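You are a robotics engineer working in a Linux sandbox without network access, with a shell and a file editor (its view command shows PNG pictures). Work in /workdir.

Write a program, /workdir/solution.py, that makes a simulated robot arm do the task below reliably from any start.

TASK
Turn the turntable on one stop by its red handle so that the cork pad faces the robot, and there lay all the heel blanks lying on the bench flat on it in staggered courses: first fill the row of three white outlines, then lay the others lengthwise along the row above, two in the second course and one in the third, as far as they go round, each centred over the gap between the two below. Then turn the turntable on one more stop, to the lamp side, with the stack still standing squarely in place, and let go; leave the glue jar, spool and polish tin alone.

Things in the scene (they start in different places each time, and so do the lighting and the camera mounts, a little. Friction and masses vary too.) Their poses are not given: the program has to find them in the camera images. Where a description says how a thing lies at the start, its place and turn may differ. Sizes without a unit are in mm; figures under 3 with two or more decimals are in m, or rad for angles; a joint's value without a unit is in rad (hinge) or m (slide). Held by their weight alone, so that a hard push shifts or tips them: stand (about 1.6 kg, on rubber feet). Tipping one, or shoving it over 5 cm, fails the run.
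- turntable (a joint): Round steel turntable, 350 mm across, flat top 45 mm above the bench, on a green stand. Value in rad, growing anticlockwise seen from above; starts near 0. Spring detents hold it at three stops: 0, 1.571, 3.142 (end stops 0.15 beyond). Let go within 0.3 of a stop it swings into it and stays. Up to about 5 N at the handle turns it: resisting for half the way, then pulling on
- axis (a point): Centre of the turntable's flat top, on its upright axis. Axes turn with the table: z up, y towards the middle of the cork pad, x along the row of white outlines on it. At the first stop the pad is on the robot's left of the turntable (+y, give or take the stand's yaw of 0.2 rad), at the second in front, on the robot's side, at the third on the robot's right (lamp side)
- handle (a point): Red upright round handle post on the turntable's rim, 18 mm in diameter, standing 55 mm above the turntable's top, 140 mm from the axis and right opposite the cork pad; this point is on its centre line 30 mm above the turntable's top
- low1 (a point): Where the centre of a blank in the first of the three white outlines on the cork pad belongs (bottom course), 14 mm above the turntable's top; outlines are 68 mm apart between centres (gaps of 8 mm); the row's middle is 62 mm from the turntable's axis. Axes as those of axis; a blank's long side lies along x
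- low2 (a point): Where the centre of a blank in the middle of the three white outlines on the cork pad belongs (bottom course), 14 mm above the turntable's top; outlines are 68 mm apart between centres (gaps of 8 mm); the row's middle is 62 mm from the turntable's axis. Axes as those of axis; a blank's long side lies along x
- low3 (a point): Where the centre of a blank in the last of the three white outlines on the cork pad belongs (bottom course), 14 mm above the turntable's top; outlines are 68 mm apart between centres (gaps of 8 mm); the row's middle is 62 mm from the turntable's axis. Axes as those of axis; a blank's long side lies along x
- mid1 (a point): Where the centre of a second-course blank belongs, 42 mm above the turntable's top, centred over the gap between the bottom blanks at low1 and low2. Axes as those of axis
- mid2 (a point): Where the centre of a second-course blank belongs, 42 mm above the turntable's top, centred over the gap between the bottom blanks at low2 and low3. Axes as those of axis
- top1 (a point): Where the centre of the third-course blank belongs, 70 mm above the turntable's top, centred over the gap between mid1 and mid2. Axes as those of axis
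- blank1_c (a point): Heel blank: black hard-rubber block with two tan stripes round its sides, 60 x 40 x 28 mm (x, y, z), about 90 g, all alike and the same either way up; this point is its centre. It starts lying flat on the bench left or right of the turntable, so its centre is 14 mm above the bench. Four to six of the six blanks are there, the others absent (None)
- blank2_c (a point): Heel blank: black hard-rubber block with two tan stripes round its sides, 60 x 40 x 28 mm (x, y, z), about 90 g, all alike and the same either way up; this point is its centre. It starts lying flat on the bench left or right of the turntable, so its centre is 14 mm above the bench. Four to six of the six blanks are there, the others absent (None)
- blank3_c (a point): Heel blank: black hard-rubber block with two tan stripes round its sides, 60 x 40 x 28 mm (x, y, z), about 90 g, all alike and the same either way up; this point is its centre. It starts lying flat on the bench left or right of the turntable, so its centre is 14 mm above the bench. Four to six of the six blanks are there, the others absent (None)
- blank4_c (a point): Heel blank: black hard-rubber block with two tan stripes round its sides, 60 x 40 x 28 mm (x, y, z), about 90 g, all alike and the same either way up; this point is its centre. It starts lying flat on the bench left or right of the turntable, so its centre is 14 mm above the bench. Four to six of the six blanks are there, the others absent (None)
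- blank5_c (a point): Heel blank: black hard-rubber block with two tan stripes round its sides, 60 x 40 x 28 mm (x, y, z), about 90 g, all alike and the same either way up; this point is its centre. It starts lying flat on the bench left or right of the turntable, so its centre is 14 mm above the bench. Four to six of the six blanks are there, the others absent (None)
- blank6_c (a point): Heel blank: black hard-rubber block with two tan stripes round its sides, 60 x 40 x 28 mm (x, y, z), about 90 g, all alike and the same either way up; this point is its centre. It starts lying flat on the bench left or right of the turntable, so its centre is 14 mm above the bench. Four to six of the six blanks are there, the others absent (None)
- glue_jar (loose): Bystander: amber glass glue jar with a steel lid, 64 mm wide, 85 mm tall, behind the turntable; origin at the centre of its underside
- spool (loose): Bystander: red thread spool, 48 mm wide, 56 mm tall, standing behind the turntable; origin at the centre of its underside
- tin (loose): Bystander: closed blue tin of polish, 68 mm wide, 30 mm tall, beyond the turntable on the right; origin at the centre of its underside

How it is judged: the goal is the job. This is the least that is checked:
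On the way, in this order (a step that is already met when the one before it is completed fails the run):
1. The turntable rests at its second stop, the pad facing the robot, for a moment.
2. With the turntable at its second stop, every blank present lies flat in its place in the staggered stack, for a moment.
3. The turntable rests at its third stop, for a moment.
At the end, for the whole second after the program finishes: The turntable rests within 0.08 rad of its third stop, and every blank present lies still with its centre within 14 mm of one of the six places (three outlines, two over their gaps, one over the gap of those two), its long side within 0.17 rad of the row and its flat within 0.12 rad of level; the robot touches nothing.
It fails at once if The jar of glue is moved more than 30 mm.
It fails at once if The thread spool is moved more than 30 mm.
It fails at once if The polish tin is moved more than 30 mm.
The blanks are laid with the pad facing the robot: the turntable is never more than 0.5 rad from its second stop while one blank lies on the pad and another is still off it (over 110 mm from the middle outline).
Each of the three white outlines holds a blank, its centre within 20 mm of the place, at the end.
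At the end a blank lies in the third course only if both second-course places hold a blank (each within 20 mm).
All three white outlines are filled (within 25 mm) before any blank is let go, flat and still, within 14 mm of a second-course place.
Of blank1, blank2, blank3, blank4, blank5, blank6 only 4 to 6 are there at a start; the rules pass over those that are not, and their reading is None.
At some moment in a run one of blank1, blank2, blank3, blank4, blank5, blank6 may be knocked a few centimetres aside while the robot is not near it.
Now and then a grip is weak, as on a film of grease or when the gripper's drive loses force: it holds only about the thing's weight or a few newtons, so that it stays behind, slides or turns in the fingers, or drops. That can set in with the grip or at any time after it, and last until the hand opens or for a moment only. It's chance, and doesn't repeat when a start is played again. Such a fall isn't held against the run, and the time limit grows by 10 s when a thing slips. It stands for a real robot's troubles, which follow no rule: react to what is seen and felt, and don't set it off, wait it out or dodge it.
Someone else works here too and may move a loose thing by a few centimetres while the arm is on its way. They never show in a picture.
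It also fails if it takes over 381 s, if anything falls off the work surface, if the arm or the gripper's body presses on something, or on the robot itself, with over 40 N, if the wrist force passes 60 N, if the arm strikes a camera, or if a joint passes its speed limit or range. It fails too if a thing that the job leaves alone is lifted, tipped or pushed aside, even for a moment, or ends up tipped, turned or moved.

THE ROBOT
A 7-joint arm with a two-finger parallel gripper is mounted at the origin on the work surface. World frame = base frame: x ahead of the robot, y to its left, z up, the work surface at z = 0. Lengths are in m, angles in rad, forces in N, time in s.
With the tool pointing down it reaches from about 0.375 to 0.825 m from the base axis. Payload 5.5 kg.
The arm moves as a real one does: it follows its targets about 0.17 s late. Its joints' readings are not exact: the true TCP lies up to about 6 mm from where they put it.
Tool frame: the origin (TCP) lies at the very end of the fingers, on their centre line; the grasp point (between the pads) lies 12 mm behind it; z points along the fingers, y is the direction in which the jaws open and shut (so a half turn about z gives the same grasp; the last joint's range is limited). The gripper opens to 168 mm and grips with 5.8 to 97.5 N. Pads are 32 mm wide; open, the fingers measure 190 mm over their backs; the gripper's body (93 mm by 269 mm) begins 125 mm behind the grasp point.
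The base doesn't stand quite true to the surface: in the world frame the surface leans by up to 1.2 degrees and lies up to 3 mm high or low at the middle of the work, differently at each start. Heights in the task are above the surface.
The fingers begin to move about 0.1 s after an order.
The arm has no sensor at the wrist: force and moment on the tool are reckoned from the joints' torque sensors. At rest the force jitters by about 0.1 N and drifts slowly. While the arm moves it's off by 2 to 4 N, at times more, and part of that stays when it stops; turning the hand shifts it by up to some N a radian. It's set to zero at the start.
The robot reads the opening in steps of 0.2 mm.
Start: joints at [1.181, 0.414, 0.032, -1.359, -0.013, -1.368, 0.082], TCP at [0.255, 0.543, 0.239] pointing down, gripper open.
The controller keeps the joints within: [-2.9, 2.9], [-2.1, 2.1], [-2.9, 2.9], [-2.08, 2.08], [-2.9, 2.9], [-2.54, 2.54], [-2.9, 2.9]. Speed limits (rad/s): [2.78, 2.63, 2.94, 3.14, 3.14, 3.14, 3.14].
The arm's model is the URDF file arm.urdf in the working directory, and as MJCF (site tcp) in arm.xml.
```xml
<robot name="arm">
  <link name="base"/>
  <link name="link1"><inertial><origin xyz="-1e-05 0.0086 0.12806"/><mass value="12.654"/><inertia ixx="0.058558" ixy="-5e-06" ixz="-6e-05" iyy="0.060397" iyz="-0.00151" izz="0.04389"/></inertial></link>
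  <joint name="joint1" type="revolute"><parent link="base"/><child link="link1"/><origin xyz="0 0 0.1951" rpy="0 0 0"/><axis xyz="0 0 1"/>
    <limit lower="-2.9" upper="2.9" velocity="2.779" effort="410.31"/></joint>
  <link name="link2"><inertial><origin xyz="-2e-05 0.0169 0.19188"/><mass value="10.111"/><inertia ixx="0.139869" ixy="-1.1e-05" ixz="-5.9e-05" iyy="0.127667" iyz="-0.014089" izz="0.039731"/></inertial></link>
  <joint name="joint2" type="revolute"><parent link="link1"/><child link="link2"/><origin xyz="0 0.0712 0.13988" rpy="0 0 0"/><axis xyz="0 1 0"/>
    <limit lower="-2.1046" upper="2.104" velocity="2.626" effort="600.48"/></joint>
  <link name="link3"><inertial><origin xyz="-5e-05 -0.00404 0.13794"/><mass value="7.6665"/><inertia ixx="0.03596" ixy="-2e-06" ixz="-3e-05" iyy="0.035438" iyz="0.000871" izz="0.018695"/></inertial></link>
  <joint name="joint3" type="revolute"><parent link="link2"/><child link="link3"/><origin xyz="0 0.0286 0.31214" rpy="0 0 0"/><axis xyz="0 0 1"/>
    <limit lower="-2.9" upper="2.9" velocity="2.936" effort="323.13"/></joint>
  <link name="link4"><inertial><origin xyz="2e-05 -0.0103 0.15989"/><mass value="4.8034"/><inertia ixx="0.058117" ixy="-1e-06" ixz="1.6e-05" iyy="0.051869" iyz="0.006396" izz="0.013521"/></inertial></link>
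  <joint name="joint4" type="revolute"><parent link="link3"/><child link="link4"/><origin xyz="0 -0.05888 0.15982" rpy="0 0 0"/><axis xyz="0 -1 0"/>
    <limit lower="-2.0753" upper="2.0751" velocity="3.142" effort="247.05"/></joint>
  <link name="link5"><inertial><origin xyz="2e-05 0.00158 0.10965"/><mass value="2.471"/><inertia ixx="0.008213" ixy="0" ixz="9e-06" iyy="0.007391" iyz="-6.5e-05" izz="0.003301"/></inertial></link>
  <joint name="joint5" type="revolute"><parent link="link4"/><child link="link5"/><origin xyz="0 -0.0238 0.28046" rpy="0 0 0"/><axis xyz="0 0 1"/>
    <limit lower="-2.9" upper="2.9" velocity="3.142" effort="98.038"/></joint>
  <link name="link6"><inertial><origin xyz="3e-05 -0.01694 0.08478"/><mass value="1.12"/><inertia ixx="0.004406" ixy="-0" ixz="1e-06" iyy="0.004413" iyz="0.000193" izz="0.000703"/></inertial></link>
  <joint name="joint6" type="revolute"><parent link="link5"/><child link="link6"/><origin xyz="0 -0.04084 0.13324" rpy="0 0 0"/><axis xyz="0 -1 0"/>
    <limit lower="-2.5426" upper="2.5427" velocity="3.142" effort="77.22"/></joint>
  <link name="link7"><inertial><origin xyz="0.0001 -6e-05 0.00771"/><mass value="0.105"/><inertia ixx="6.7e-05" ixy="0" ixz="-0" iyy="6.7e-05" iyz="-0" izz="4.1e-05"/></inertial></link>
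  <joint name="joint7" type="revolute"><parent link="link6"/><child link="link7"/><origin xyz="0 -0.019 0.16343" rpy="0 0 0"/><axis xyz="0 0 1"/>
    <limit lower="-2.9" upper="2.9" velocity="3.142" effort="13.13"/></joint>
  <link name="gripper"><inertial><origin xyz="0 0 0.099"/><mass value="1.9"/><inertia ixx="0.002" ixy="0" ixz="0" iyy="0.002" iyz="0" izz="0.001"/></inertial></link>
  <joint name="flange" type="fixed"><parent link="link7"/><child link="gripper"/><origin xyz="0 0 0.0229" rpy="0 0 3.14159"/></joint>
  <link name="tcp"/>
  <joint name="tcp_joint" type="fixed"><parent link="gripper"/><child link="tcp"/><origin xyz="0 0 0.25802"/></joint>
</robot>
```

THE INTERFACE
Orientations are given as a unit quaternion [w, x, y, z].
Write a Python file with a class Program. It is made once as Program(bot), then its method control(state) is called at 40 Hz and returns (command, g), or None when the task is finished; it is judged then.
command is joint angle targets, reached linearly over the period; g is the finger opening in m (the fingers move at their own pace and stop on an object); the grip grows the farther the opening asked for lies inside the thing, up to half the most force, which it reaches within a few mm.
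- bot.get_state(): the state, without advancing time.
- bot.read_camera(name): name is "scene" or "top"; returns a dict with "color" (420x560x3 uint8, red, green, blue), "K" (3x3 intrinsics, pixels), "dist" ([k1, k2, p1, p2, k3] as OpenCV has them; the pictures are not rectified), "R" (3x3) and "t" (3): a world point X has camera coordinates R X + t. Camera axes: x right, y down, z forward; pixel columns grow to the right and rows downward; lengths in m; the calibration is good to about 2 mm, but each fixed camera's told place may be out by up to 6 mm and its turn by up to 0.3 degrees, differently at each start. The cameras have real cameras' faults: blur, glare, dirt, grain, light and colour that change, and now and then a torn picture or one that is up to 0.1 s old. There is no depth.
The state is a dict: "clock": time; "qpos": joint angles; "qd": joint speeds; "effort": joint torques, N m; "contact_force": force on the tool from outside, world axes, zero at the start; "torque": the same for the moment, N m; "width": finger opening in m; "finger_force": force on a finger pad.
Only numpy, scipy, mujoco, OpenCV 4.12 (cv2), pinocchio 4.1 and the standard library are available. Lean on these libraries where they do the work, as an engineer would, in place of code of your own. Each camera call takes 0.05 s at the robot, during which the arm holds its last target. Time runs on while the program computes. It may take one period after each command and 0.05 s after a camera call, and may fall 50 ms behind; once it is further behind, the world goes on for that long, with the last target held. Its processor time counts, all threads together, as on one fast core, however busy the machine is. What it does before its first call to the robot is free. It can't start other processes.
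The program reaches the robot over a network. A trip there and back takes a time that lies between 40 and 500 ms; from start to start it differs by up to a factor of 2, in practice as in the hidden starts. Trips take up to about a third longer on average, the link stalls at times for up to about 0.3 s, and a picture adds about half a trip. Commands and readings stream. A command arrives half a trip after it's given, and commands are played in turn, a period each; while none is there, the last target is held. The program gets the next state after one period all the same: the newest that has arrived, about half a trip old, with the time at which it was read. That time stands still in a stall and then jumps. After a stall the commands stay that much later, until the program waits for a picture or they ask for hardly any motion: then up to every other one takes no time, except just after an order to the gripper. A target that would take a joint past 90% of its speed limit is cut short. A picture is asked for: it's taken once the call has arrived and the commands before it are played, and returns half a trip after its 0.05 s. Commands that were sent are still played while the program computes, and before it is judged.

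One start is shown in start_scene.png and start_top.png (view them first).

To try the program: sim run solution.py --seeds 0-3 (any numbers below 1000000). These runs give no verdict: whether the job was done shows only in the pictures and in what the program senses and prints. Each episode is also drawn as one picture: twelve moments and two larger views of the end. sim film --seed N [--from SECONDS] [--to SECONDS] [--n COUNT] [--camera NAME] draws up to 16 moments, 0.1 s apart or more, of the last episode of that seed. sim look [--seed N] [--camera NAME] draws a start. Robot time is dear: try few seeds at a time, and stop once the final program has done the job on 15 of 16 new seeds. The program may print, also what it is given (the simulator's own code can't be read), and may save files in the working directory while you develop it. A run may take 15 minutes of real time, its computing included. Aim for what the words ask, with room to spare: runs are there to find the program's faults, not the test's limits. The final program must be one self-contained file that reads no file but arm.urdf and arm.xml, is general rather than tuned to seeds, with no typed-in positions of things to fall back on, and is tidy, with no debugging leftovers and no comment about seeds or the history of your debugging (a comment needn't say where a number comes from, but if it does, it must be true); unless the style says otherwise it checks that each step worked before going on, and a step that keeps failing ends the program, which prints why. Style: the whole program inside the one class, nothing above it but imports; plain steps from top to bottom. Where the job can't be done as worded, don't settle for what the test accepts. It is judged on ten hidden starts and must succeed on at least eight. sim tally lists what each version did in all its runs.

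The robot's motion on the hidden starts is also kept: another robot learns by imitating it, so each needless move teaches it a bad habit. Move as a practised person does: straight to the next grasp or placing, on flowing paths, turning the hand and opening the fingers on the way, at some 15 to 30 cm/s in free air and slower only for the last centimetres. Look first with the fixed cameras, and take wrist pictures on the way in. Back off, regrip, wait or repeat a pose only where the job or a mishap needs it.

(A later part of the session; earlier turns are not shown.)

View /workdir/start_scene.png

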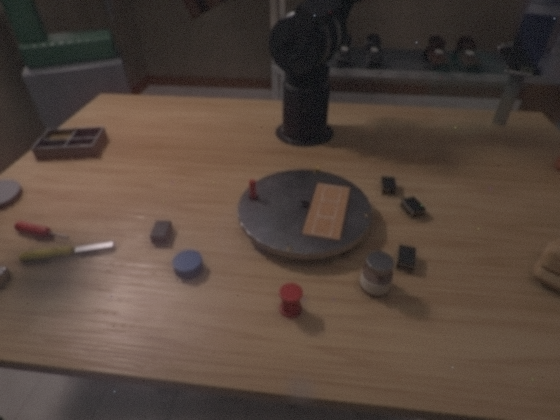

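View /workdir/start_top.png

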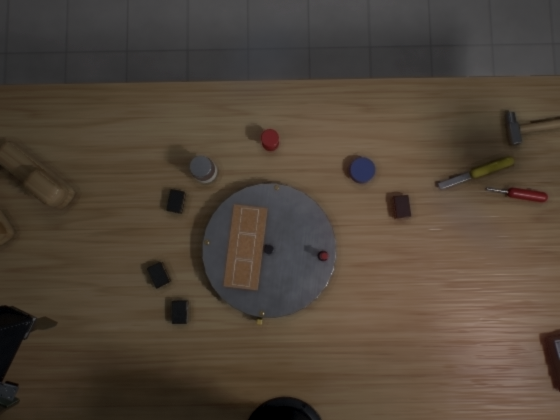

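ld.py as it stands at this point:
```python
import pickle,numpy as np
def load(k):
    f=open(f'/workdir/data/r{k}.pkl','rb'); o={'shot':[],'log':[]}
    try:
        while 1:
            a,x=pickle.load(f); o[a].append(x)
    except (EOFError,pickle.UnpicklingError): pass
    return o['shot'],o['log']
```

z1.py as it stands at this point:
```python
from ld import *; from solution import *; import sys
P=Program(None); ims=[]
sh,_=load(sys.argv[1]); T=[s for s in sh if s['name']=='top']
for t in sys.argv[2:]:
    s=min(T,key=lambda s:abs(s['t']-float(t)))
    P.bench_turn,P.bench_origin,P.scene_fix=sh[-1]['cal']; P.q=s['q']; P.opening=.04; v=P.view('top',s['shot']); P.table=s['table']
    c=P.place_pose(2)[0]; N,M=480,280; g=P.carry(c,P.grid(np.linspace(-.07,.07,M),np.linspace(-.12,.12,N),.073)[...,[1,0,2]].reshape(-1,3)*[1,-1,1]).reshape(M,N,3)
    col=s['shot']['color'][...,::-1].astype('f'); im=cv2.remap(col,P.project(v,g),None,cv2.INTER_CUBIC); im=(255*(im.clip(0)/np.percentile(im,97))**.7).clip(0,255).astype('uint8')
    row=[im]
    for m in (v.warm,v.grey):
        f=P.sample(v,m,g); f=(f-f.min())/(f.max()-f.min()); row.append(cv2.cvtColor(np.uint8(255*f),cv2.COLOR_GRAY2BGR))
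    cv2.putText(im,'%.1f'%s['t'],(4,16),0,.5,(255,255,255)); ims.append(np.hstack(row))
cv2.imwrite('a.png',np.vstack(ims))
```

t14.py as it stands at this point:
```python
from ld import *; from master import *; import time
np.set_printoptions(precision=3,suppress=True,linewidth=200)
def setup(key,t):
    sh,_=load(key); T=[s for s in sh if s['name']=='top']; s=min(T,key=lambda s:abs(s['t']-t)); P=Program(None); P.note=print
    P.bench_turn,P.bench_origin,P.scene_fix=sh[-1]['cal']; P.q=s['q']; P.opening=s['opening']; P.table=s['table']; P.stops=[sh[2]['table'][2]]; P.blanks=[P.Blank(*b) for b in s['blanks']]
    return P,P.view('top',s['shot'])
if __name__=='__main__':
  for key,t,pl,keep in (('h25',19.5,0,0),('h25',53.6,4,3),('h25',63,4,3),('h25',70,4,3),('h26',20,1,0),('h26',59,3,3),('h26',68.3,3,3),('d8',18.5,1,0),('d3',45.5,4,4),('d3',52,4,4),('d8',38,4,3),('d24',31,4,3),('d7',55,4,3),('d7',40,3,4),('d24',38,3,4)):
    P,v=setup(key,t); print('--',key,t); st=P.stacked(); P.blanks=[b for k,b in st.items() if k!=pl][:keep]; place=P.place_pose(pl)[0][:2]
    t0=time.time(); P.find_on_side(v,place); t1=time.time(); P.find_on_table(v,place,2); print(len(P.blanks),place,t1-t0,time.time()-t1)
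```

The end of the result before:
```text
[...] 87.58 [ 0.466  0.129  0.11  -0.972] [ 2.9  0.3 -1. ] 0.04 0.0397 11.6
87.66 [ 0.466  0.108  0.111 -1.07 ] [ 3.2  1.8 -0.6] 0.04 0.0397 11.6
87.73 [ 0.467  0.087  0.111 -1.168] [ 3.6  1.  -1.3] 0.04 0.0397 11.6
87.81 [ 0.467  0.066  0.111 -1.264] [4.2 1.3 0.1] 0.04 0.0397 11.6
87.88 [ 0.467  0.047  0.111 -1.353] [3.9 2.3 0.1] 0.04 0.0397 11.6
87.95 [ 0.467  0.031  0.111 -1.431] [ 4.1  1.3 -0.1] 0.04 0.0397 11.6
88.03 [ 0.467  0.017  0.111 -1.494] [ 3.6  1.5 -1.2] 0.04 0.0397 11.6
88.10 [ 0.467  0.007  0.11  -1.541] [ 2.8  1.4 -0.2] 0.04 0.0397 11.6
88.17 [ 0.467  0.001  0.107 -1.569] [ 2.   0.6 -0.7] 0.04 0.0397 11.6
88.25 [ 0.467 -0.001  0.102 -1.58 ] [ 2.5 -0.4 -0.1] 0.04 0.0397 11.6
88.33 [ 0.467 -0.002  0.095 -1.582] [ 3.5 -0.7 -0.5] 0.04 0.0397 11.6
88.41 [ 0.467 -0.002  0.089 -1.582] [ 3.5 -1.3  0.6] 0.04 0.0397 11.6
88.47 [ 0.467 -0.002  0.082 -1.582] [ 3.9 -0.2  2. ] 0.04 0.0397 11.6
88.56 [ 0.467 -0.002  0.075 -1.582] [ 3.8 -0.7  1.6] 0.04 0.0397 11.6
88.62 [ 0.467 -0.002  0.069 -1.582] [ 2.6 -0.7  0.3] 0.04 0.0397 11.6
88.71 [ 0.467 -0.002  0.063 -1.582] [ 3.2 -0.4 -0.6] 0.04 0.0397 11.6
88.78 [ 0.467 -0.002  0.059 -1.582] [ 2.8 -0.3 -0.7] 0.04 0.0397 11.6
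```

```bash
cd /workdir && cat > z3.py <<'E'
from ld import *
sh,log=load('y502')
for a,b in ((40.6,42.6),(49.7,51.4),(70.3,72),(79.8,81)):
  print()
  for st,q,g,p in [l for l in log if a<l[0]['clock']<b][::6]: print('%.2f'%st['clock'],np.round(p,3),np.round(st['contact_force'],1),np.round(st['torque'],2),round(st['width'],4),round(g,4),round(st['finger_force'],1))
E
python z3.py; python z1.py y502 44.3 49.9 52.9 55.1 66.7 75.1; sed -n '/def find_on_bench/,/def find_on_table/p' master.py
```

View /workdir/a.png

```text

40.62 [ 0.464  0.069  0.062 -1.745] [4.4 0.6 1.4] [-0.01 -0.32  0.14] 0.0661 0.066 0.0
40.78 [ 0.464  0.069  0.056 -1.745] [3.8 0.3 0.2] [-0.   -0.33  0.14] 0.0661 0.066 0.0
40.93 [ 0.464  0.069  0.055 -1.745] [ 4.3 -0.4 -1.9] [ 0.   -0.51  0.22] 0.0661 0.066 0.0
41.43 [ 0.464  0.069  0.055 -1.745] [ 4.  -0.9  2.3] [-0.09 -0.42  0.32] 0.0431 0.0397 16.5
41.58 [ 0.464  0.069  0.055 -1.745] [ 3.4 -0.7  8.9] [-0.08 -0.23  0.24] 0.0424 0.0397 45.0
41.74 [ 0.464  0.069  0.055 -1.745] [ 3.4 -0.8  8.8] [-0.08 -0.23  0.24] 0.0424 0.0397 45.0
41.88 [ 0.464  0.069  0.055 -1.745] [ 3.4 -0.9  8.9] [-0.07 -0.23  0.24] 0.0424 0.0397 45.0
42.03 [ 0.464  0.069  0.055 -1.745] [ 3.5 -0.8  8.9] [-0.07 -0.23  0.24] 0.0424 0.0397 45.0
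42.18 [ 0.464  0.069  0.055 -1.745] [ 3.4 -0.9  8.8] [-0.07 -0.23  0.24] 0.0424 0.0397 45.0
42.34 [ 0.464  0.069  0.055 -1.745] [ 3.4 -0.8  8.9] [-0.08 -0.23  0.24] 0.0424 0.0397 45.0
42.48 [ 0.464  0.069  0.055 -1.745] [ 3.3 -0.8  9. ] [-0.08 -0.22  0.24] 0.0424 0.066 45.0

49.72 [ 0.458  0.073  0.055 -1.413] [ 3.9 -1.2 -0.4] [-0.13 -0.35  0.33] 0.0661 0.066 0.0
49.86 [ 0.458  0.073  0.055 -1.413] [ 3.7 -1.  -0.4] [-0.12 -0.33  0.31] 0.0661 0.0397 0.0
50.30 [ 0.458  0.073  0.055 -1.413] [ 2.  -1.7  2.1] [-0.3  -0.07  0.22] 0.0426 0.0397 17.9
50.47 [ 0.458  0.073  0.055 -1.413] [ 3.1 -0.5  8.8] [ 0.1  -0.39  0.26] 0.0419 0.0397 45.6
50.61 [ 0.458  0.073  0.055 -1.413] [ 3.1 -0.4  8.8] [ 0.1  -0.4   0.26] 0.0419 0.0397 45.6
50.76 [ 0.458  0.073  0.055 -1.413] [ 3.2 -0.6  8.8] [ 0.1  -0.4   0.26] 0.0419 0.0397 45.6
50.92 [ 0.458  0.073  0.055 -1.413] [ 3.  -0.4  8.7] [ 0.09 -0.39  0.26] 0.0419 0.0397 45.6
51.06 [ 0.458  0.073  0.055 -1.413] [ 3.1 -0.5  8.9] [ 0.09 -0.39  0.26] 0.0419 0.0397 45.6
51.22 [ 0.458  0.073  0.055 -1.413] [ 3.2 -0.5  8.9] [ 0.1  -0.39  0.26] 0.0419 0.066 45.6
51.36 [ 0.458  0.073  0.055 -1.413] [ 3.1 -0.5  8.8] [ 0.1  -0.38  0.25] 0.0419 0.066 45.6

70.32 [ 0.458  0.07   0.083 -1.413] [ 2.8  0.4 -0.8] [ 0.03 -0.29  0.18] 0.0661 0.066 0.0
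70.47 [ 0.458  0.07   0.083 -1.413] [ 4.  -0.7 -0.9] [-0.04 -0.4   0.31] 0.0661 0.0397 0.0
70.90 [ 0.458  0.07   0.083 -1.413] [ 3.6 -1.1  0.4] [-0.12 -0.33  0.31] 0.0408 0.0397 0.0
71.05 [ 0.458  0.07   0.083 -1.413] [ 3.7 -1.1  0.2] [-0.13 -0.34  0.3 ] 0.0397 0.0397 0.0
71.21 [ 0.458  0.07   0.083 -1.413] [ 3.7 -1.1  0.3] [-0.13 -0.35  0.32] 0.0397 0.0397 0.0
71.36 [ 0.458  0.07   0.083 -1.413] [ 3.8 -1.   0.5] [-0.13 -0.35  0.32] 0.0397 0.0397 0.0
71.49 [ 0.458  0.07   0.083 -1.413] [ 3.8 -1.   0.3] [-0.12 -0.35  0.31] 0.0397 0.0397 0.0
71.64 [ 0.458  0.07   0.083 -1.413] [ 3.8 -1.1  0.3] [-0.12 -0.35  0.33] 0.0397 0.0397 0.0
71.80 [ 0.458  0.07   0.083 -1.413] [ 3.9 -1.   0.3] [-0.12 -0.36  0.32] 0.0397 0.066 0.0
71.95 [ 0.458  0.07   0.083 -1.413] [ 3.9 -0.9  0.2] [-0.13 -0.35  0.33] 0.0397 0.066 0.0

79.82 [ 0.459  0.07   0.055 -1.364] [ 2.7 -0.6  1.8] [-0.25 -0.11  0.22] 0.0661 0.066 0.0
80.26 [ 0.459  0.07   0.055 -1.364] [ 2.3 -0.9  0.9] [-0.17 -0.17  0.22] 0.0524 0.0397 0.0
80.41 [ 0.459  0.07   0.055 -1.364] [ 1.4 -0.5  9.4] [-0.07  0.12  0.12] 0.041 0.0397 46.0
80.56 [ 0.459  0.07   0.062 -1.364] [ 1.2 -0.5 10.5] [-0.03  0.13  0.14] 0.041 0.0397 47.0
80.70 [ 0.46   0.07   0.081 -1.388] [ 1.2 -0.5 10.5] [-0.04  0.13  0.14] 0.041 0.0397 47.0
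80.87 [ 0.465  0.069  0.085 -1.506] [ 2.1  0.  -2.3] [-0.06 -0.12  0.21] 0.041 0.0397 46.9
    def find_on_bench(self, top, scene, grid, partly_hidden=False):
        """The most convincing blank on the bench that is not yet known, or None.

        Glare or a deep shadow may blur its outline for one camera, so both are asked.
        """
        veil = self.bench_veil(top) + self.bystander_veil(top) + self.blank_veil(top, self.blanks, 0.002)
        image = top.rubber - 0.5 * top.bright + veil
        smooth = cv2.GaussianBlur(scene.warm, (0, 0), 1.2)
        gloom = cv2.morphologyEx(smooth, cv2.MORPH_CLOSE, np.ones((41, 41))) - smooth
        gloom += self.bench_veil(scene) + self.bystander_veil(scene) + self.blank_veil(scene, self.blanks, 0)
        flat = self.sample(top, image, grid)
        blobs = self.blur(flat, 2) - self.blur(flat, 7)
        blobs = np.nan_to_num(blobs + 0.5 * np.nan_to_num(self.blur(self.sample(scene, gloom, grid), 2)))
        peaks = (blobs == cv2.dilate(blobs, np.ones((7, 7)))) & (blobs > 0.2)
        hull = np.vstack([self.sides(self.BLANK, z, -0.003, count=4) for z in (0.003, 0.025)])

        def score(poses):
            edges = np.nan_to_num(self.blank_edges(top, image, poses, 0), nan=0.05)
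            body = np.nan_to_num(self.sample(scene, gloom, self.carry(poses, hull)), nan=0.3)
            return np.sqrt(edges.mean(2).clip(0) + 0.02).sum(1) + 4 * np.sqrt(body.clip(0)).mean(1)

        for centre in grid[peaks][np.argsort(-blobs[peaks])[:10]]:
            pose, _ = self.search(score, centre * [1, 1, 0], (0.021, 0.021, np.pi / 2), (11, 11, 13), 3)
            pose = self.sharpen(top, veil, pose, 0)
            if self.under_arm(top, pose, 0.02):
                continue
            body = self.sample(scene, gloom, self.carry(pose[None], hull * [0.85, 0.85, 1]))
            borne_out = np.isfinite(body).mean() > 0.5 and np.nanpercentile(body, 20) > 0.25
            if self.looks_like_blank(top, veil, pose, borne_out, partly_hidden):
                self.note('found', pose, 0.)
                return self.Blank(pose, 0.0)
        return None

    def under_arm(self, top, pose, margin):
        outline = self.carry(pose[None], self.sides(self.BLANK, self.BLANK[2], margin, reach=1))
        return np.isnan(self.sample(top, top.veil, outline)).any()

    def find_on_side(self, top, place):
        """A blank near a place that has tumbled onto its side and shows its two stripes, or None."""
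        veil = top.veil + self.bystander_veil(top) + self.blank_veil(top, self.blanks, 0)
        image = top.light / np.nanstd(top.light + veil) + veil
        spots = self.grid(*(middle + np.arange(-0.16, 0.16, 0.002) for middle in place), 0.06)
        flat = self.sample(top, image, spots)
        flat = np.nan_to_num(flat - self.blur(flat, 4))
        guesses = []
        for yaw in np.arange(18) * np.pi / 18:
            u, v, _ = self.carry([0, 0, -yaw], self.grid(*[np.arange(-16, 17) * 0.002] * 2, 0).reshape(-1, 3)).T
            stripes = -np.cos(2 * np.pi * v / 0.014) * (abs(u) < 0.03) * (abs(v) < 0.014)
            response = cv2.filter2D(flat, -1, stripes.reshape(33, 33))
            guesses.append((response.max(), np.r_[spots.reshape(-1, 3)[response.argmax(), :2], yaw]))
        fits = []
        for _, pose in guesses:
            base = self.TABLE_TOP if self.distance(pose, self.table) < self.TABLE_RADIUS else 0.0
            lines = self.grid(np.linspace(-0.028, 0.028, 15), [-0.012, -0.007, 0, 0.007, 0.012], base + self.ON_SIDE[2])

            def score(poses):
                across = self.sample(top, image, self.carry(poses, lines.reshape(-1, 3))).reshape(-1, 15, 5)
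                ridges = across[..., [1, 1, 3, 3]] - across[..., [0, 2, 2, 4]]
                return np.nan_to_num(ridges.mean(1).min(1) + ridges.mean((1, 2)) - across[..., 2].std(1))

            fits.append((*self.search(score, pose, (0.009, 0.009, 0.09), (7, 7, 3)), base))
        pose, best, base = max(fits, key=lambda fit: fit[1])
        rubber = self.grid([-0.011, 0, 0.011], np.linspace(-0.025, 0.025, 11), base + self.ON_SIDE[2])[..., [1, 0, 2]]
        palest = self.sample(top, top.warm, self.carry(pose, rubber.reshape(-1, 3)).reshape(3, -1, 3)).mean(1).max()
        darker = np.nanmedian(self.sample(top, top.warm + veil, spots)) - palest  # unlike a tool's blade and shadow
        self.note('scand', best, pose, base, darker)
        return self.Blank(pose, base, on_side=True) if best > 0.7 and darker > 0.2 else None

    def find_on_table(self, top, place, least):
```

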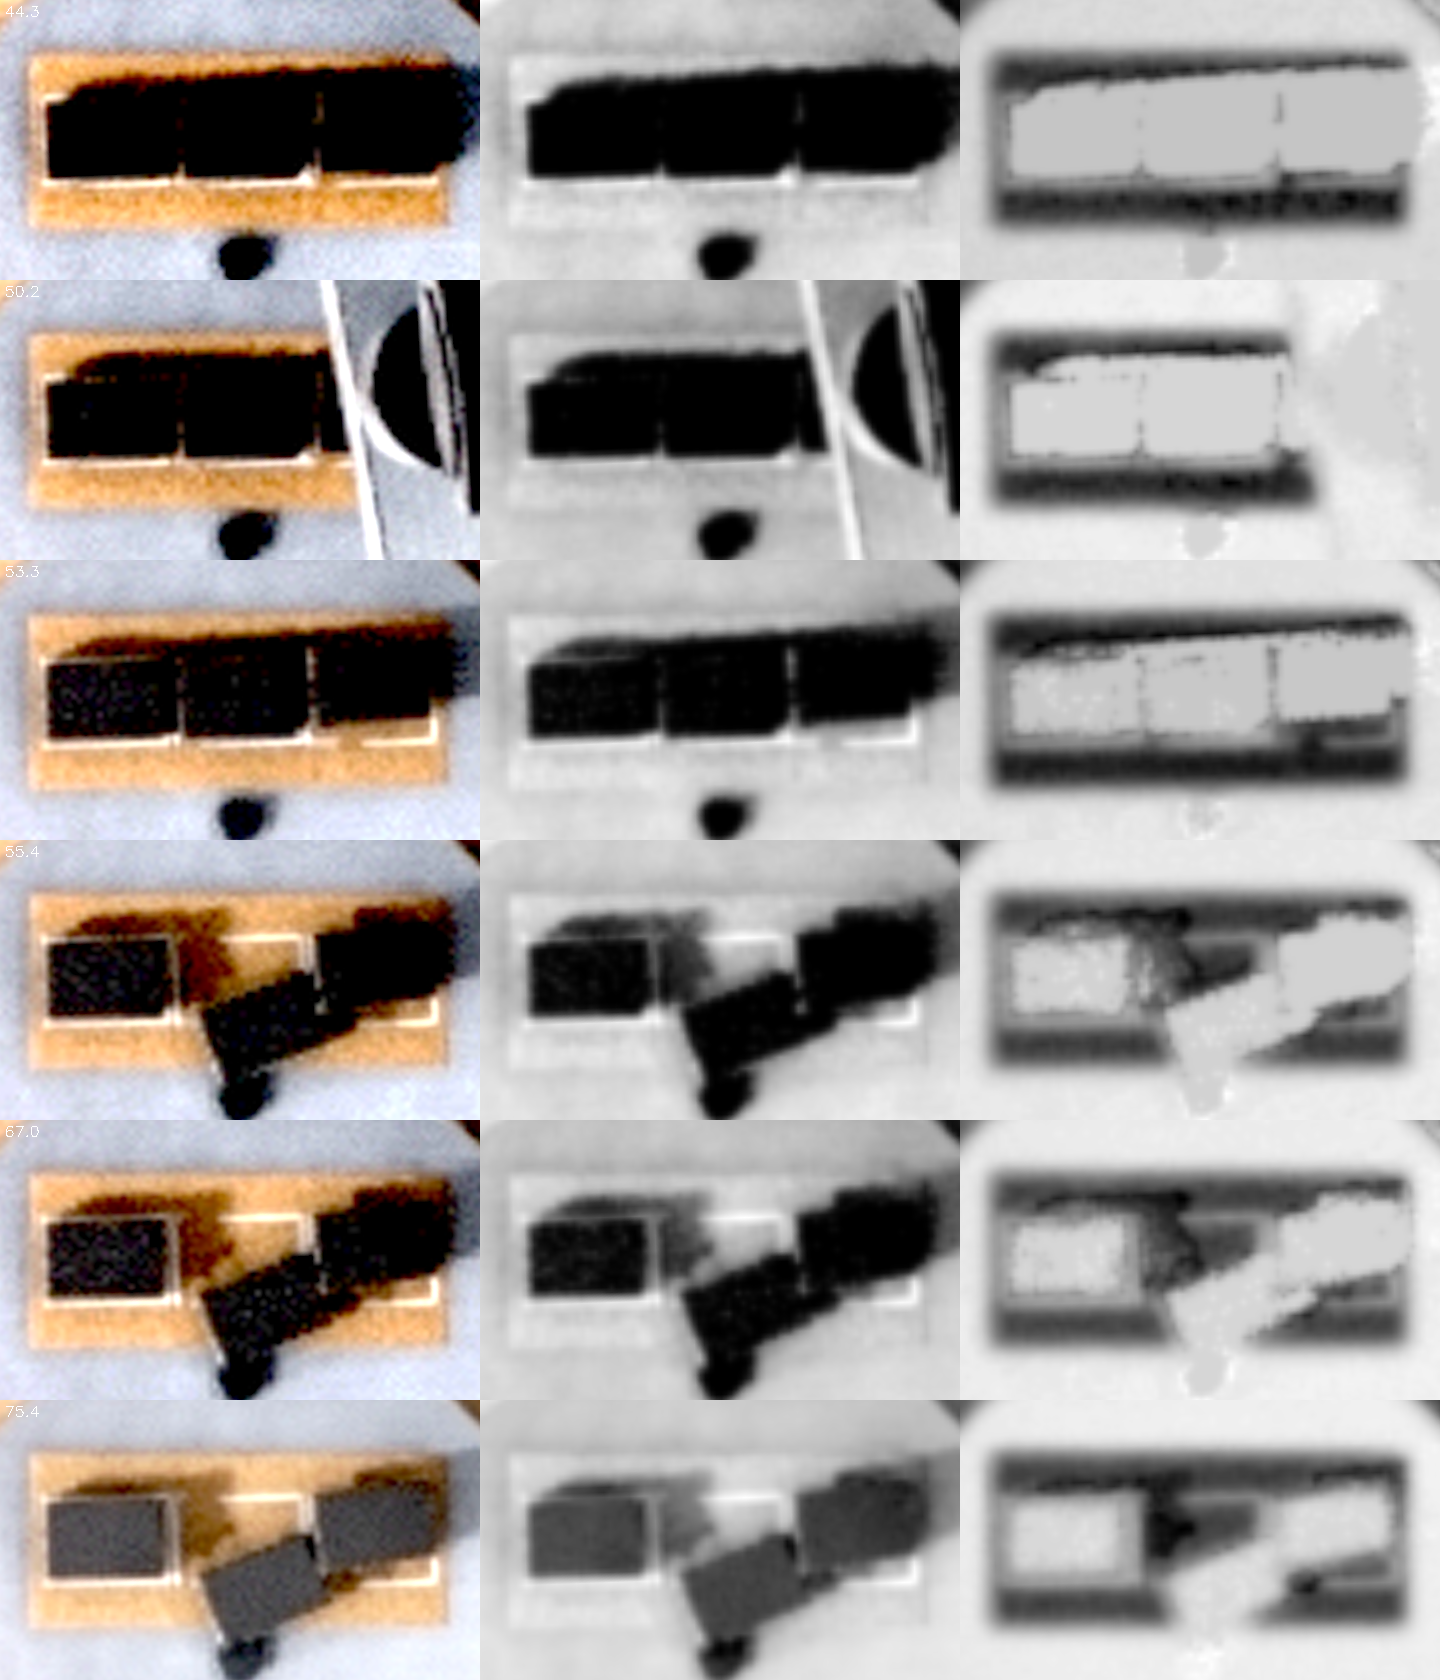

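```bash
cd /workdir && cat > z4.py <<'E'
from ld import *; import cv2
for key in 'y502 x5636 x5843 y312 d8 0.5843 y402 g5955 d24'.split():
    sh,_=load(key); o=[]
    for s in sh:
        if s['name']!='top': continue
        c=cv2.GaussianBlur(s['shot']['color'].astype('f'),(0,0),.6)[::4,::4]; m=c.mean()
        o.append('%.1f:%d/%.2f/%d'%(s['t'],m,np.percentile(c,.3)/m,100*(c.max(2)<.05*m).mean()))
    print(key,' '.join(o),'\n')
E
python z4.py
```

```text
y502 0.2:22/0.00/1 1.0:35/0.00/0 6.2:26/0.00/6 6.6:31/0.00/5 6.9:39/0.00/3 7.6:29/0.00/5 10.5:28/0.00/9 15.0:22/0.00/3 15.7:22/0.00/3 18.6:22/0.00/4 21.3:24/0.00/5 24.5:24/0.00/8 24.8:37/0.00/5 27.7:25/0.00/4 30.9:28/0.00/5 34.0:24/0.00/4 37.5:22/0.00/7 37.8:22/0.00/6 38.1:22/0.00/6 41.4:24/0.00/5 44.3:16/0.00/7 45.4:10/0.00/10 45.7:23/0.00/6 46.0:18/0.00/7 46.3:20/0.00/6 46.6:43/0.00/2 46.9:10/0.00/10 47.2:19/0.00/6 50.2:19/0.00/6 53.3:23/0.00/8 55.4:22/0.00/9 56.6:23/0.00/9 56.9:23/0.00/9 57.1:28/0.00/7 58.0:23/0.00/9 59.1:17/0.00/11 62.0:24/0.00/5 64.9:24/0.00/6 67.0:23/0.00/8 68.3:24/0.00/7 70.8:30/0.00/4 73.6:23/0.00/6 75.4:36/0.00/3 76.4:23/0.00/5 77.1:23/0.00/5 80.2:24/0.00/5 82.6:24/0.00/5 85.8:22/0.00/6 86.2:33/0.00/5 86.5:13/0.00/8 

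x5636 0.2:21/0.00/1 1.1:21/0.00/1 5.9:25/0.00/5 6.3:25/0.00/5 6.6:20/0.00/6 7.5:24/0.00/6 10.4:26/0.00/10 14.4:21/0.00/5 17.1:24/0.00/6 20.4:20/0.00/7 23.6:19/0.00/5 27.1:22/0.00/9 30.3:24/0.00/5 34.3:22/0.00/6 37.5:10/0.00/7 40.2:26/0.00/10 42.6:24/0.00/7 43.0:24/0.00/7 43.4:24/0.00/7 45.4:24/0.00/8 45.9:26/0.00/8 47.9:19/0.00/8 50.6:47/0.00/5 53.9:32/0.00/4 56.2:27/0.00/5 59.3:23/0.00/5 62.4:19/0.00/7 62.9:20/0.00/7 

x5843 0.2:13/0.00/2 1.1:21/0.00/1 6.2:26/0.00/6 6.5:26/0.00/6 6.8:25/0.00/7 7.4:26/0.00/6 10.2:39/0.00/5 13.9:28/0.00/5 16.5:24/0.00/5 20.1:22/0.00/6 22.6:24/0.00/6 26.0:23/0.00/4 29.2:24/0.00/5 32.6:22/0.00/5 35.4:24/0.00/5 39.0:16/0.00/10 42.5:22/0.00/9 44.3:22/0.00/9 46.2:21/0.00/5 46.9:21/0.00/5 50.1:22/0.00/9 51.7:22/0.00/9 53.6:29/0.00/4 54.2:21/0.00/5 57.5:14/0.00/10 59.1:16/0.00/10 61.0:29/0.00/4 61.7:21/0.00/4 64.7:22/0.00/9 66.4:22/0.00/9 68.3:21/0.00/5 69.0:26/0.00/4 72.1:22/0.00/9 73.8:21/0.00/9 74.2:22/0.00/9 76.1:21/0.00/5 76.7:26/0.00/4 79.9:22/0.00/9 81.5:22/0.00/9 83.4:13/0.00/6 84.1:21/0.00/5 84.5:17/0.00/5 84.8:21/0.00/5 85.7:21/0.00/5 88.8:14/0.00/10 90.6:22/0.00/9 92.5:23/0.00/4 93.2:21/0.00/5 93.4:16/0.00/5 96.6:22/0.00/9 98.3:22/0.00/9 100.2:21/0.00/5 100.8:21/0.00/5 101.1:21/0.00/5 101.4:21/0.00/5 105.3:24/0.00/5 107.1:35/0.00/3 

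y312 0.2:27/0.00/1 0.8:28/0.00/1 6.0:25/0.00/6 6.2:15/0.00/8 6.4:27/0.00/5 6.9:27/0.00/5 9.6:37/0.00/4 13.2:25/0.00/7 15.7:26/0.00/5 19.2:29/0.00/4 21.7:26/0.00/4 24.9:27/0.00/3 25.1:24/0.00/4 25.3:18/0.00/5 26.5:41/0.00/1 29.6:26/0.00/5 31.9:25/0.00/6 34.0:26/0.00/6 37.2:23/0.00/4 39.8:26/0.00/5 42.4:30/0.00/6 44.7:27/0.00/7 46.0:27/0.00/6 

d8 0.2:35/0.00/9 1.1:25/0.00/10 5.9:25/0.00/17 8.6:25/0.00/20 12.4:21/0.00/16 15.0:14/0.00/18 18.3:26/0.00/18 18.6:21/0.00/19 18.8:21/0.00/19 19.3:22/0.00/19 22.2:24/0.00/15 25.0:23/0.00/16 27.0:21/0.00/16 30.5:20/0.00/15 33.7:23/0.00/15 38.4:26/0.00/15 41.3:22/0.00/15 45.0:21/0.00/14 48.5:22/0.00/15 51.2:26/0.00/19 53.6:23/0.00/17 54.9:24/0.00/17 

0.5843 0.2:13/0.00/2 1.0:21/0.00/1 6.3:40/0.00/3 6.6:26/0.00/6 6.9:22/0.00/7 7.6:32/0.00/5 10.5:28/0.00/9 14.3:22/0.00/8 16.8:19/0.00/6 20.4:22/0.00/6 23.0:24/0.00/6 26.4:16/0.00/5 29.5:19/0.00/6 33.0:22/0.00/5 35.6:18/0.00/6 39.3:22/0.00/9 42.4:24/0.00/5 46.2:22/0.00/6 49.1:11/0.00/7 51.8:27/0.00/9 54.2:24/0.00/7 55.6:24/0.00/7 

y402 0.2:30/0.00/1 1.1:43/0.00/0 6.2:46/0.00/2 6.5:46/0.00/2 6.9:46/0.00/2 10.1:57/0.00/1 10.7:50/0.00/2 14.9:42/0.00/5 17.6:37/0.00/3 21.0:37/0.00/3 24.1:59/0.01/0 27.6:42/0.00/2 30.9:44/0.00/2 34.4:40/0.00/5 37.2:44/0.00/2 41.1:45/0.00/2 44.4:44/0.00/1 48.6:46/0.00/3 52.1:27/0.00/4 52.9:39/0.00/3 56.4:49/0.00/2 59.5:43/0.00/1 62.2:48/0.00/2 64.8:31/0.00/4 65.2:59/0.00/1 65.6:39/0.00/2 67.7:41/0.00/3 70.8:40/0.00/2 74.6:48/0.00/2 77.6:46/0.00/2 78.9:46/0.00/2 82.0:28/0.00/3 85.0:48/0.00/1 87.1:41/0.00/3 88.5:58/0.00/1 89.6:41/0.00/3 90.0:54/0.00/1 90.4:41/0.00/3 91.5:41/0.00/3 92.6:35/0.00/4 95.7:60/0.01/0 98.5:42/0.00/2 100.4:41/0.00/3 101.5:41/0.00/3 106.5:39/0.00/0 107.7:50/0.00/0 108.8:53/0.00/0 109.1:39/0.00/1 109.4:39/0.00/1 

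g5955 0.2:45/0.00/0 0.9:66/0.10/0 5.3:55/0.00/1 7.9:52/0.00/1 11.6:38/0.00/3 14.1:45/0.00/1 14.4:45/0.00/1 17.2:46/0.00/2 19.6:47/0.00/2 22.7:45/0.00/4 26.2:85/0.10/0 27.1:51/0.00/1 30.0:49/0.00/2 32.5:47/0.00/1 36.3:42/0.00/1 36.6:42/0.00/1 39.6:48/0.00/1 42.8:24/0.00/5 46.2:45/0.00/1 48.9:47/0.00/1 52.8:37/0.00/1 53.0:45/0.00/0 53.3:45/0.00/0 56.6:48/0.00/1 56.9:48/0.00/2 58.9:59/0.01/0 60.5:49/0.00/1 63.1:46/0.00/1 65.3:52/0.00/1 68.7:28/0.00/3 69.0:45/0.00/2 72.0:46/0.00/1 74.8:47/0.00/1 77.5:53/0.00/1 79.8:48/0.00/2 81.2:48/0.00/2 

d24 0.2:57/0.00/0 1.0:57/0.00/0 5.8:64/0.00/2 8.4:74/0.00/1 8.6:87/0.00/1 8.8:68/0.00/1 12.4:70/0.00/2 15.0:70/0.00/1 18.2:67/0.00/1 21.1:62/0.00/1 24.6:58/0.00/3 27.8:62/0.00/1 31.5:41/0.00/3 34.3:67/0.00/1 38.1:50/0.00/5 41.7:57/0.00/1 44.4:67/0.00/1 46.7:63/0.00/1 47.9:62/0.00/1
```

```bash
cd /workdir && cat > z5.py <<'E'
from t14 import *; from multiprocessing import Pool; import sys
END={'y502':45,'x5636':40,'0.5636':40,'x5843':46,'0.5843':45,'y312':99,'d8':99,'y402':60,'g5955':50}
def f(key):
    sh,_=load(key); out=[]
    for s in [s for s in sh if s['name']=='top' and 15<s['t']<END[key]]:
        P,v=setup(key,s['t']); P.note=lambda *a:0; P.pose=s['pose']; P.track_table(v,False)
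        mean=s['shot']['color'].mean()
        for k,b in P.stacked().items():
            if P.covered(b): continue
            fl=P.on_face(v,v.light+v.veil,b)
            if np.isfinite(fl).mean()<.95: continue
            b.pose=P.place_pose(k)[0]; p,sc=P.find_face(v,b)
            if sc: out.append((np.nanmedian(fl)/2/mean,key,s['t'],int(mean),k,sc,1000*P.distance(p,b.pose),p[2]-b.pose[2]))
    return out
for r in sorted(sum(Pool(4).map(f,END),[])):
    if r[0]<.22: print('%.2f %-7s %.1f m%d pl%d  score %.1f off %4.1f turn %5.2f'%r,'***' if r[5]>1.4 and (r[6]>6.5 or abs(r[7])>.1) else '')
E
python z5.py
```

```text
0.00 y502    44.3 m16 pl2  score 2.4 off  9.2 turn -0.00 ***
0.00 x5843   39.0 m16 pl3  score 2.4 off  6.4 turn  0.07 
0.00 y502    44.3 m16 pl0  score 3.1 off  6.8 turn  0.05 ***
0.00 x5636   34.3 m22 pl2  score 2.5 off  1.9 turn -0.00 
0.00 x5843   39.0 m16 pl1  score 3.4 off  8.3 turn -0.01 ***
0.00 0.5636  35.0 m23 pl2  score 2.5 off  0.8 turn -0.01 
0.00 x5636   34.3 m22 pl0  score 2.8 off  1.4 turn  0.02 
0.00 0.5636  35.0 m23 pl0  score 3.0 off  1.0 turn  0.02 
0.00 d8      38.4 m26 pl0  score 2.9 off  1.4 turn  0.03 
0.00 y312    25.3 m18 pl0  score 3.5 off  7.1 turn  0.19 ***
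0.00 d8      38.4 m26 pl2  score 2.4 off  2.4 turn -0.02 
0.00 0.5636  35.0 m23 pl1  score 3.2 off  3.0 turn  0.00 
0.00 d8      45.0 m21 pl3  score 2.7 off  1.7 turn  0.02 
0.00 0.5843  26.4 m16 pl1  score 3.7 off  1.9 turn  0.05 
0.00 0.5843  26.4 m16 pl0  score 3.7 off  1.8 turn  0.06 
0.00 y502    30.9 m28 pl0  score 3.3 off  1.7 turn  0.02 
0.00 d8      45.0 m21 pl1  score 3.5 off  3.9 turn -0.01 
0.00 d8      30.5 m20 pl1  score 3.6 off  3.1 turn  0.01 
0.00 y502    30.9 m28 pl1  score 3.7 off  0.6 turn  0.02 
0.00 x5636   34.3 m22 pl1  score 3.5 off  1.0 turn  0.01 
0.00 d8      30.5 m20 pl0  score 3.7 off  0.6 turn  0.01 
0.00 x5636   20.4 m20 pl1  score 3.4 off  5.8 turn -0.00 
0.00 d8      38.4 m26 pl1  score 2.9 off  6.1 turn -0.01 
0.00 d8      27.0 m21 pl0  score 2.8 off  2.4 turn  0.00 
0.00 y502    37.5 m23 pl1  score 3.2 off  4.6 turn -0.17 ***
0.00 y502    24.5 m24 pl1  score 3.3 off  7.9 turn  0.14 ***
0.00 y502    37.8 m22 pl1  score 3.1 off  3.8 turn -0.13 ***
0.01 y502    38.1 m22 pl2  score 3.3 off  7.5 turn  0.01 ***
0.01 y502    37.5 m23 pl2  score 3.2 off  7.6 turn -0.02 ***
0.01 y312    37.2 m23 pl1  score 2.9 off  5.2 turn -0.15 ***
0.01 y502    37.8 m22 pl2  score 3.2 off  7.1 turn -0.00 ***
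0.01 y312    37.2 m23 pl2  score 2.6 off  5.4 turn -0.01 
0.01 0.5636  21.1 m21 pl1  score 3.4 off  8.0 turn  0.00 ***
0.01 x5843   44.3 m22 pl3  score 2.2 off  5.6 turn  0.03 
0.01 d8      53.6 m23 pl4  score 2.5 off  8.8 turn  0.01 ***
0.01 y502    41.4 m24 pl0  score 2.8 off  7.1 turn  0.16 ***
0.01 0.5843  39.3 m22 pl3  score 2.2 off  1.4 turn  0.00 
0.02 x5843   44.3 m22 pl1  score 3.3 off  5.9 turn -0.02 
0.02 x5843   42.5 m22 pl3  score 2.2 off  5.5 turn  0.02 
0.02 0.5843  39.3 m22 pl1  score 3.2 off  2.5 turn  0.03 
0.02 y502    37.5 m23 pl0  score 3.1 off  5.5 turn  0.03 
0.02 x5843   42.5 m22 pl1  score 3.1 off  6.3 turn -0.02 
0.02 0.5843  33.0 m22 pl1  score 3.3 off  3.0 turn  0.04 
0.03 0.5843  33.0 m22 pl2  score 3.2 off  2.1 turn  0.03 
0.03 y502    38.1 m22 pl0  score 3.1 off  5.4 turn  0.01 
0.03 y312    37.2 m23 pl0  score 2.8 off  3.2 turn  0.01 
0.04 y502    37.8 m22 pl0  score 3.1 off  5.3 turn  0.01 
0.04 x5843   32.6 m22 pl1  score 3.0 off  4.4 turn  0.00 
0.04 x5843   32.6 m22 pl2  score 3.2 off  8.6 turn  0.03 ***
0.04 x5843   26.0 m23 pl1  score 3.1 off  6.6 turn  0.03 ***
0.05 y312    25.1 m24 pl0  score 2.7 off  2.0 turn -0.01 
0.05 0.5843  33.0 m22 pl0  score 3.0 off  1.8 turn  0.07 
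0.05 x5843   20.1 m22 pl0  score 3.0 off  2.0 turn  0.06 
0.05 0.5843  20.4 m22 pl0  score 3.0 off  2.5 turn  0.08 
0.06 x5843   32.6 m22 pl0  score 3.0 off  7.7 turn  0.04 ***
0.06 x5636   27.1 m22 pl1  score 3.0 off  2.7 turn  0.01 
0.07 x5843   22.6 m24 pl0  score 2.8 off  4.1 turn  0.05 
0.08 0.5843  23.0 m24 pl0  score 2.9 off  1.0 turn  0.04 
0.08 d8      25.0 m23 pl0  score 2.6 off  2.0 turn  0.02 
0.08 y402    41.1 m45 pl0  score 2.5 off  4.6 turn  0.05 
0.08 d8      54.9 m25 pl3  score 1.8 off  4.2 turn  0.01 
0.08 y312    31.9 m25 pl0  score 2.5 off  1.4 turn -0.03 
0.08 y312    34.0 m26 pl0  score 2.3 off  1.2 turn -0.01 
0.09 x5843   26.0 m23 pl0  score 2.7 off  2.2 turn  0.06 
0.09 y402    52.1 m27 pl3  score 2.4 off 31.4 turn -0.00 ***
0.10 d8      53.6 m23 pl3  score 1.8 off 27.0 turn  0.04 ***
0.11 x5636   27.1 m22 pl0  score 2.8 off  0.5 turn  0.05 
0.11 y312    24.9 m27 pl0  score 2.7 off  2.0 turn -0.00 
0.12 d8      51.2 m26 pl3  score 2.3 off  1.3 turn  0.01 
0.12 y312    19.2 m29 pl1  score 2.6 off  5.2 turn -0.01 
0.13 y312    46.0 m27 pl4  score 2.4 off  3.0 turn -0.02 
0.14 y312    44.7 m27 pl4  score 2.5 off  3.0 turn -0.00 
0.14 d8      54.9 m25 pl4  score 2.5 off  3.1 turn -0.01 
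0.15 y502    24.8 m37 pl1  score 2.8 off  4.5 turn  0.02 
0.18 0.5636  27.8 m26 pl1  score 3.0 off  5.9 turn  0.00 
0.19 0.5636  27.8 m26 pl0  score 2.7 off  3.0 turn  0.07 
0.19 y312    46.0 m27 pl0  score 2.8 off  2.8 turn  0.02 
0.20 y312    44.7 m27 pl0  score 2.9 off  2.3 turn  0.02 
0.22 g5955   46.2 m45 pl1  score 2.9 off  2.6 turn  0.04
```

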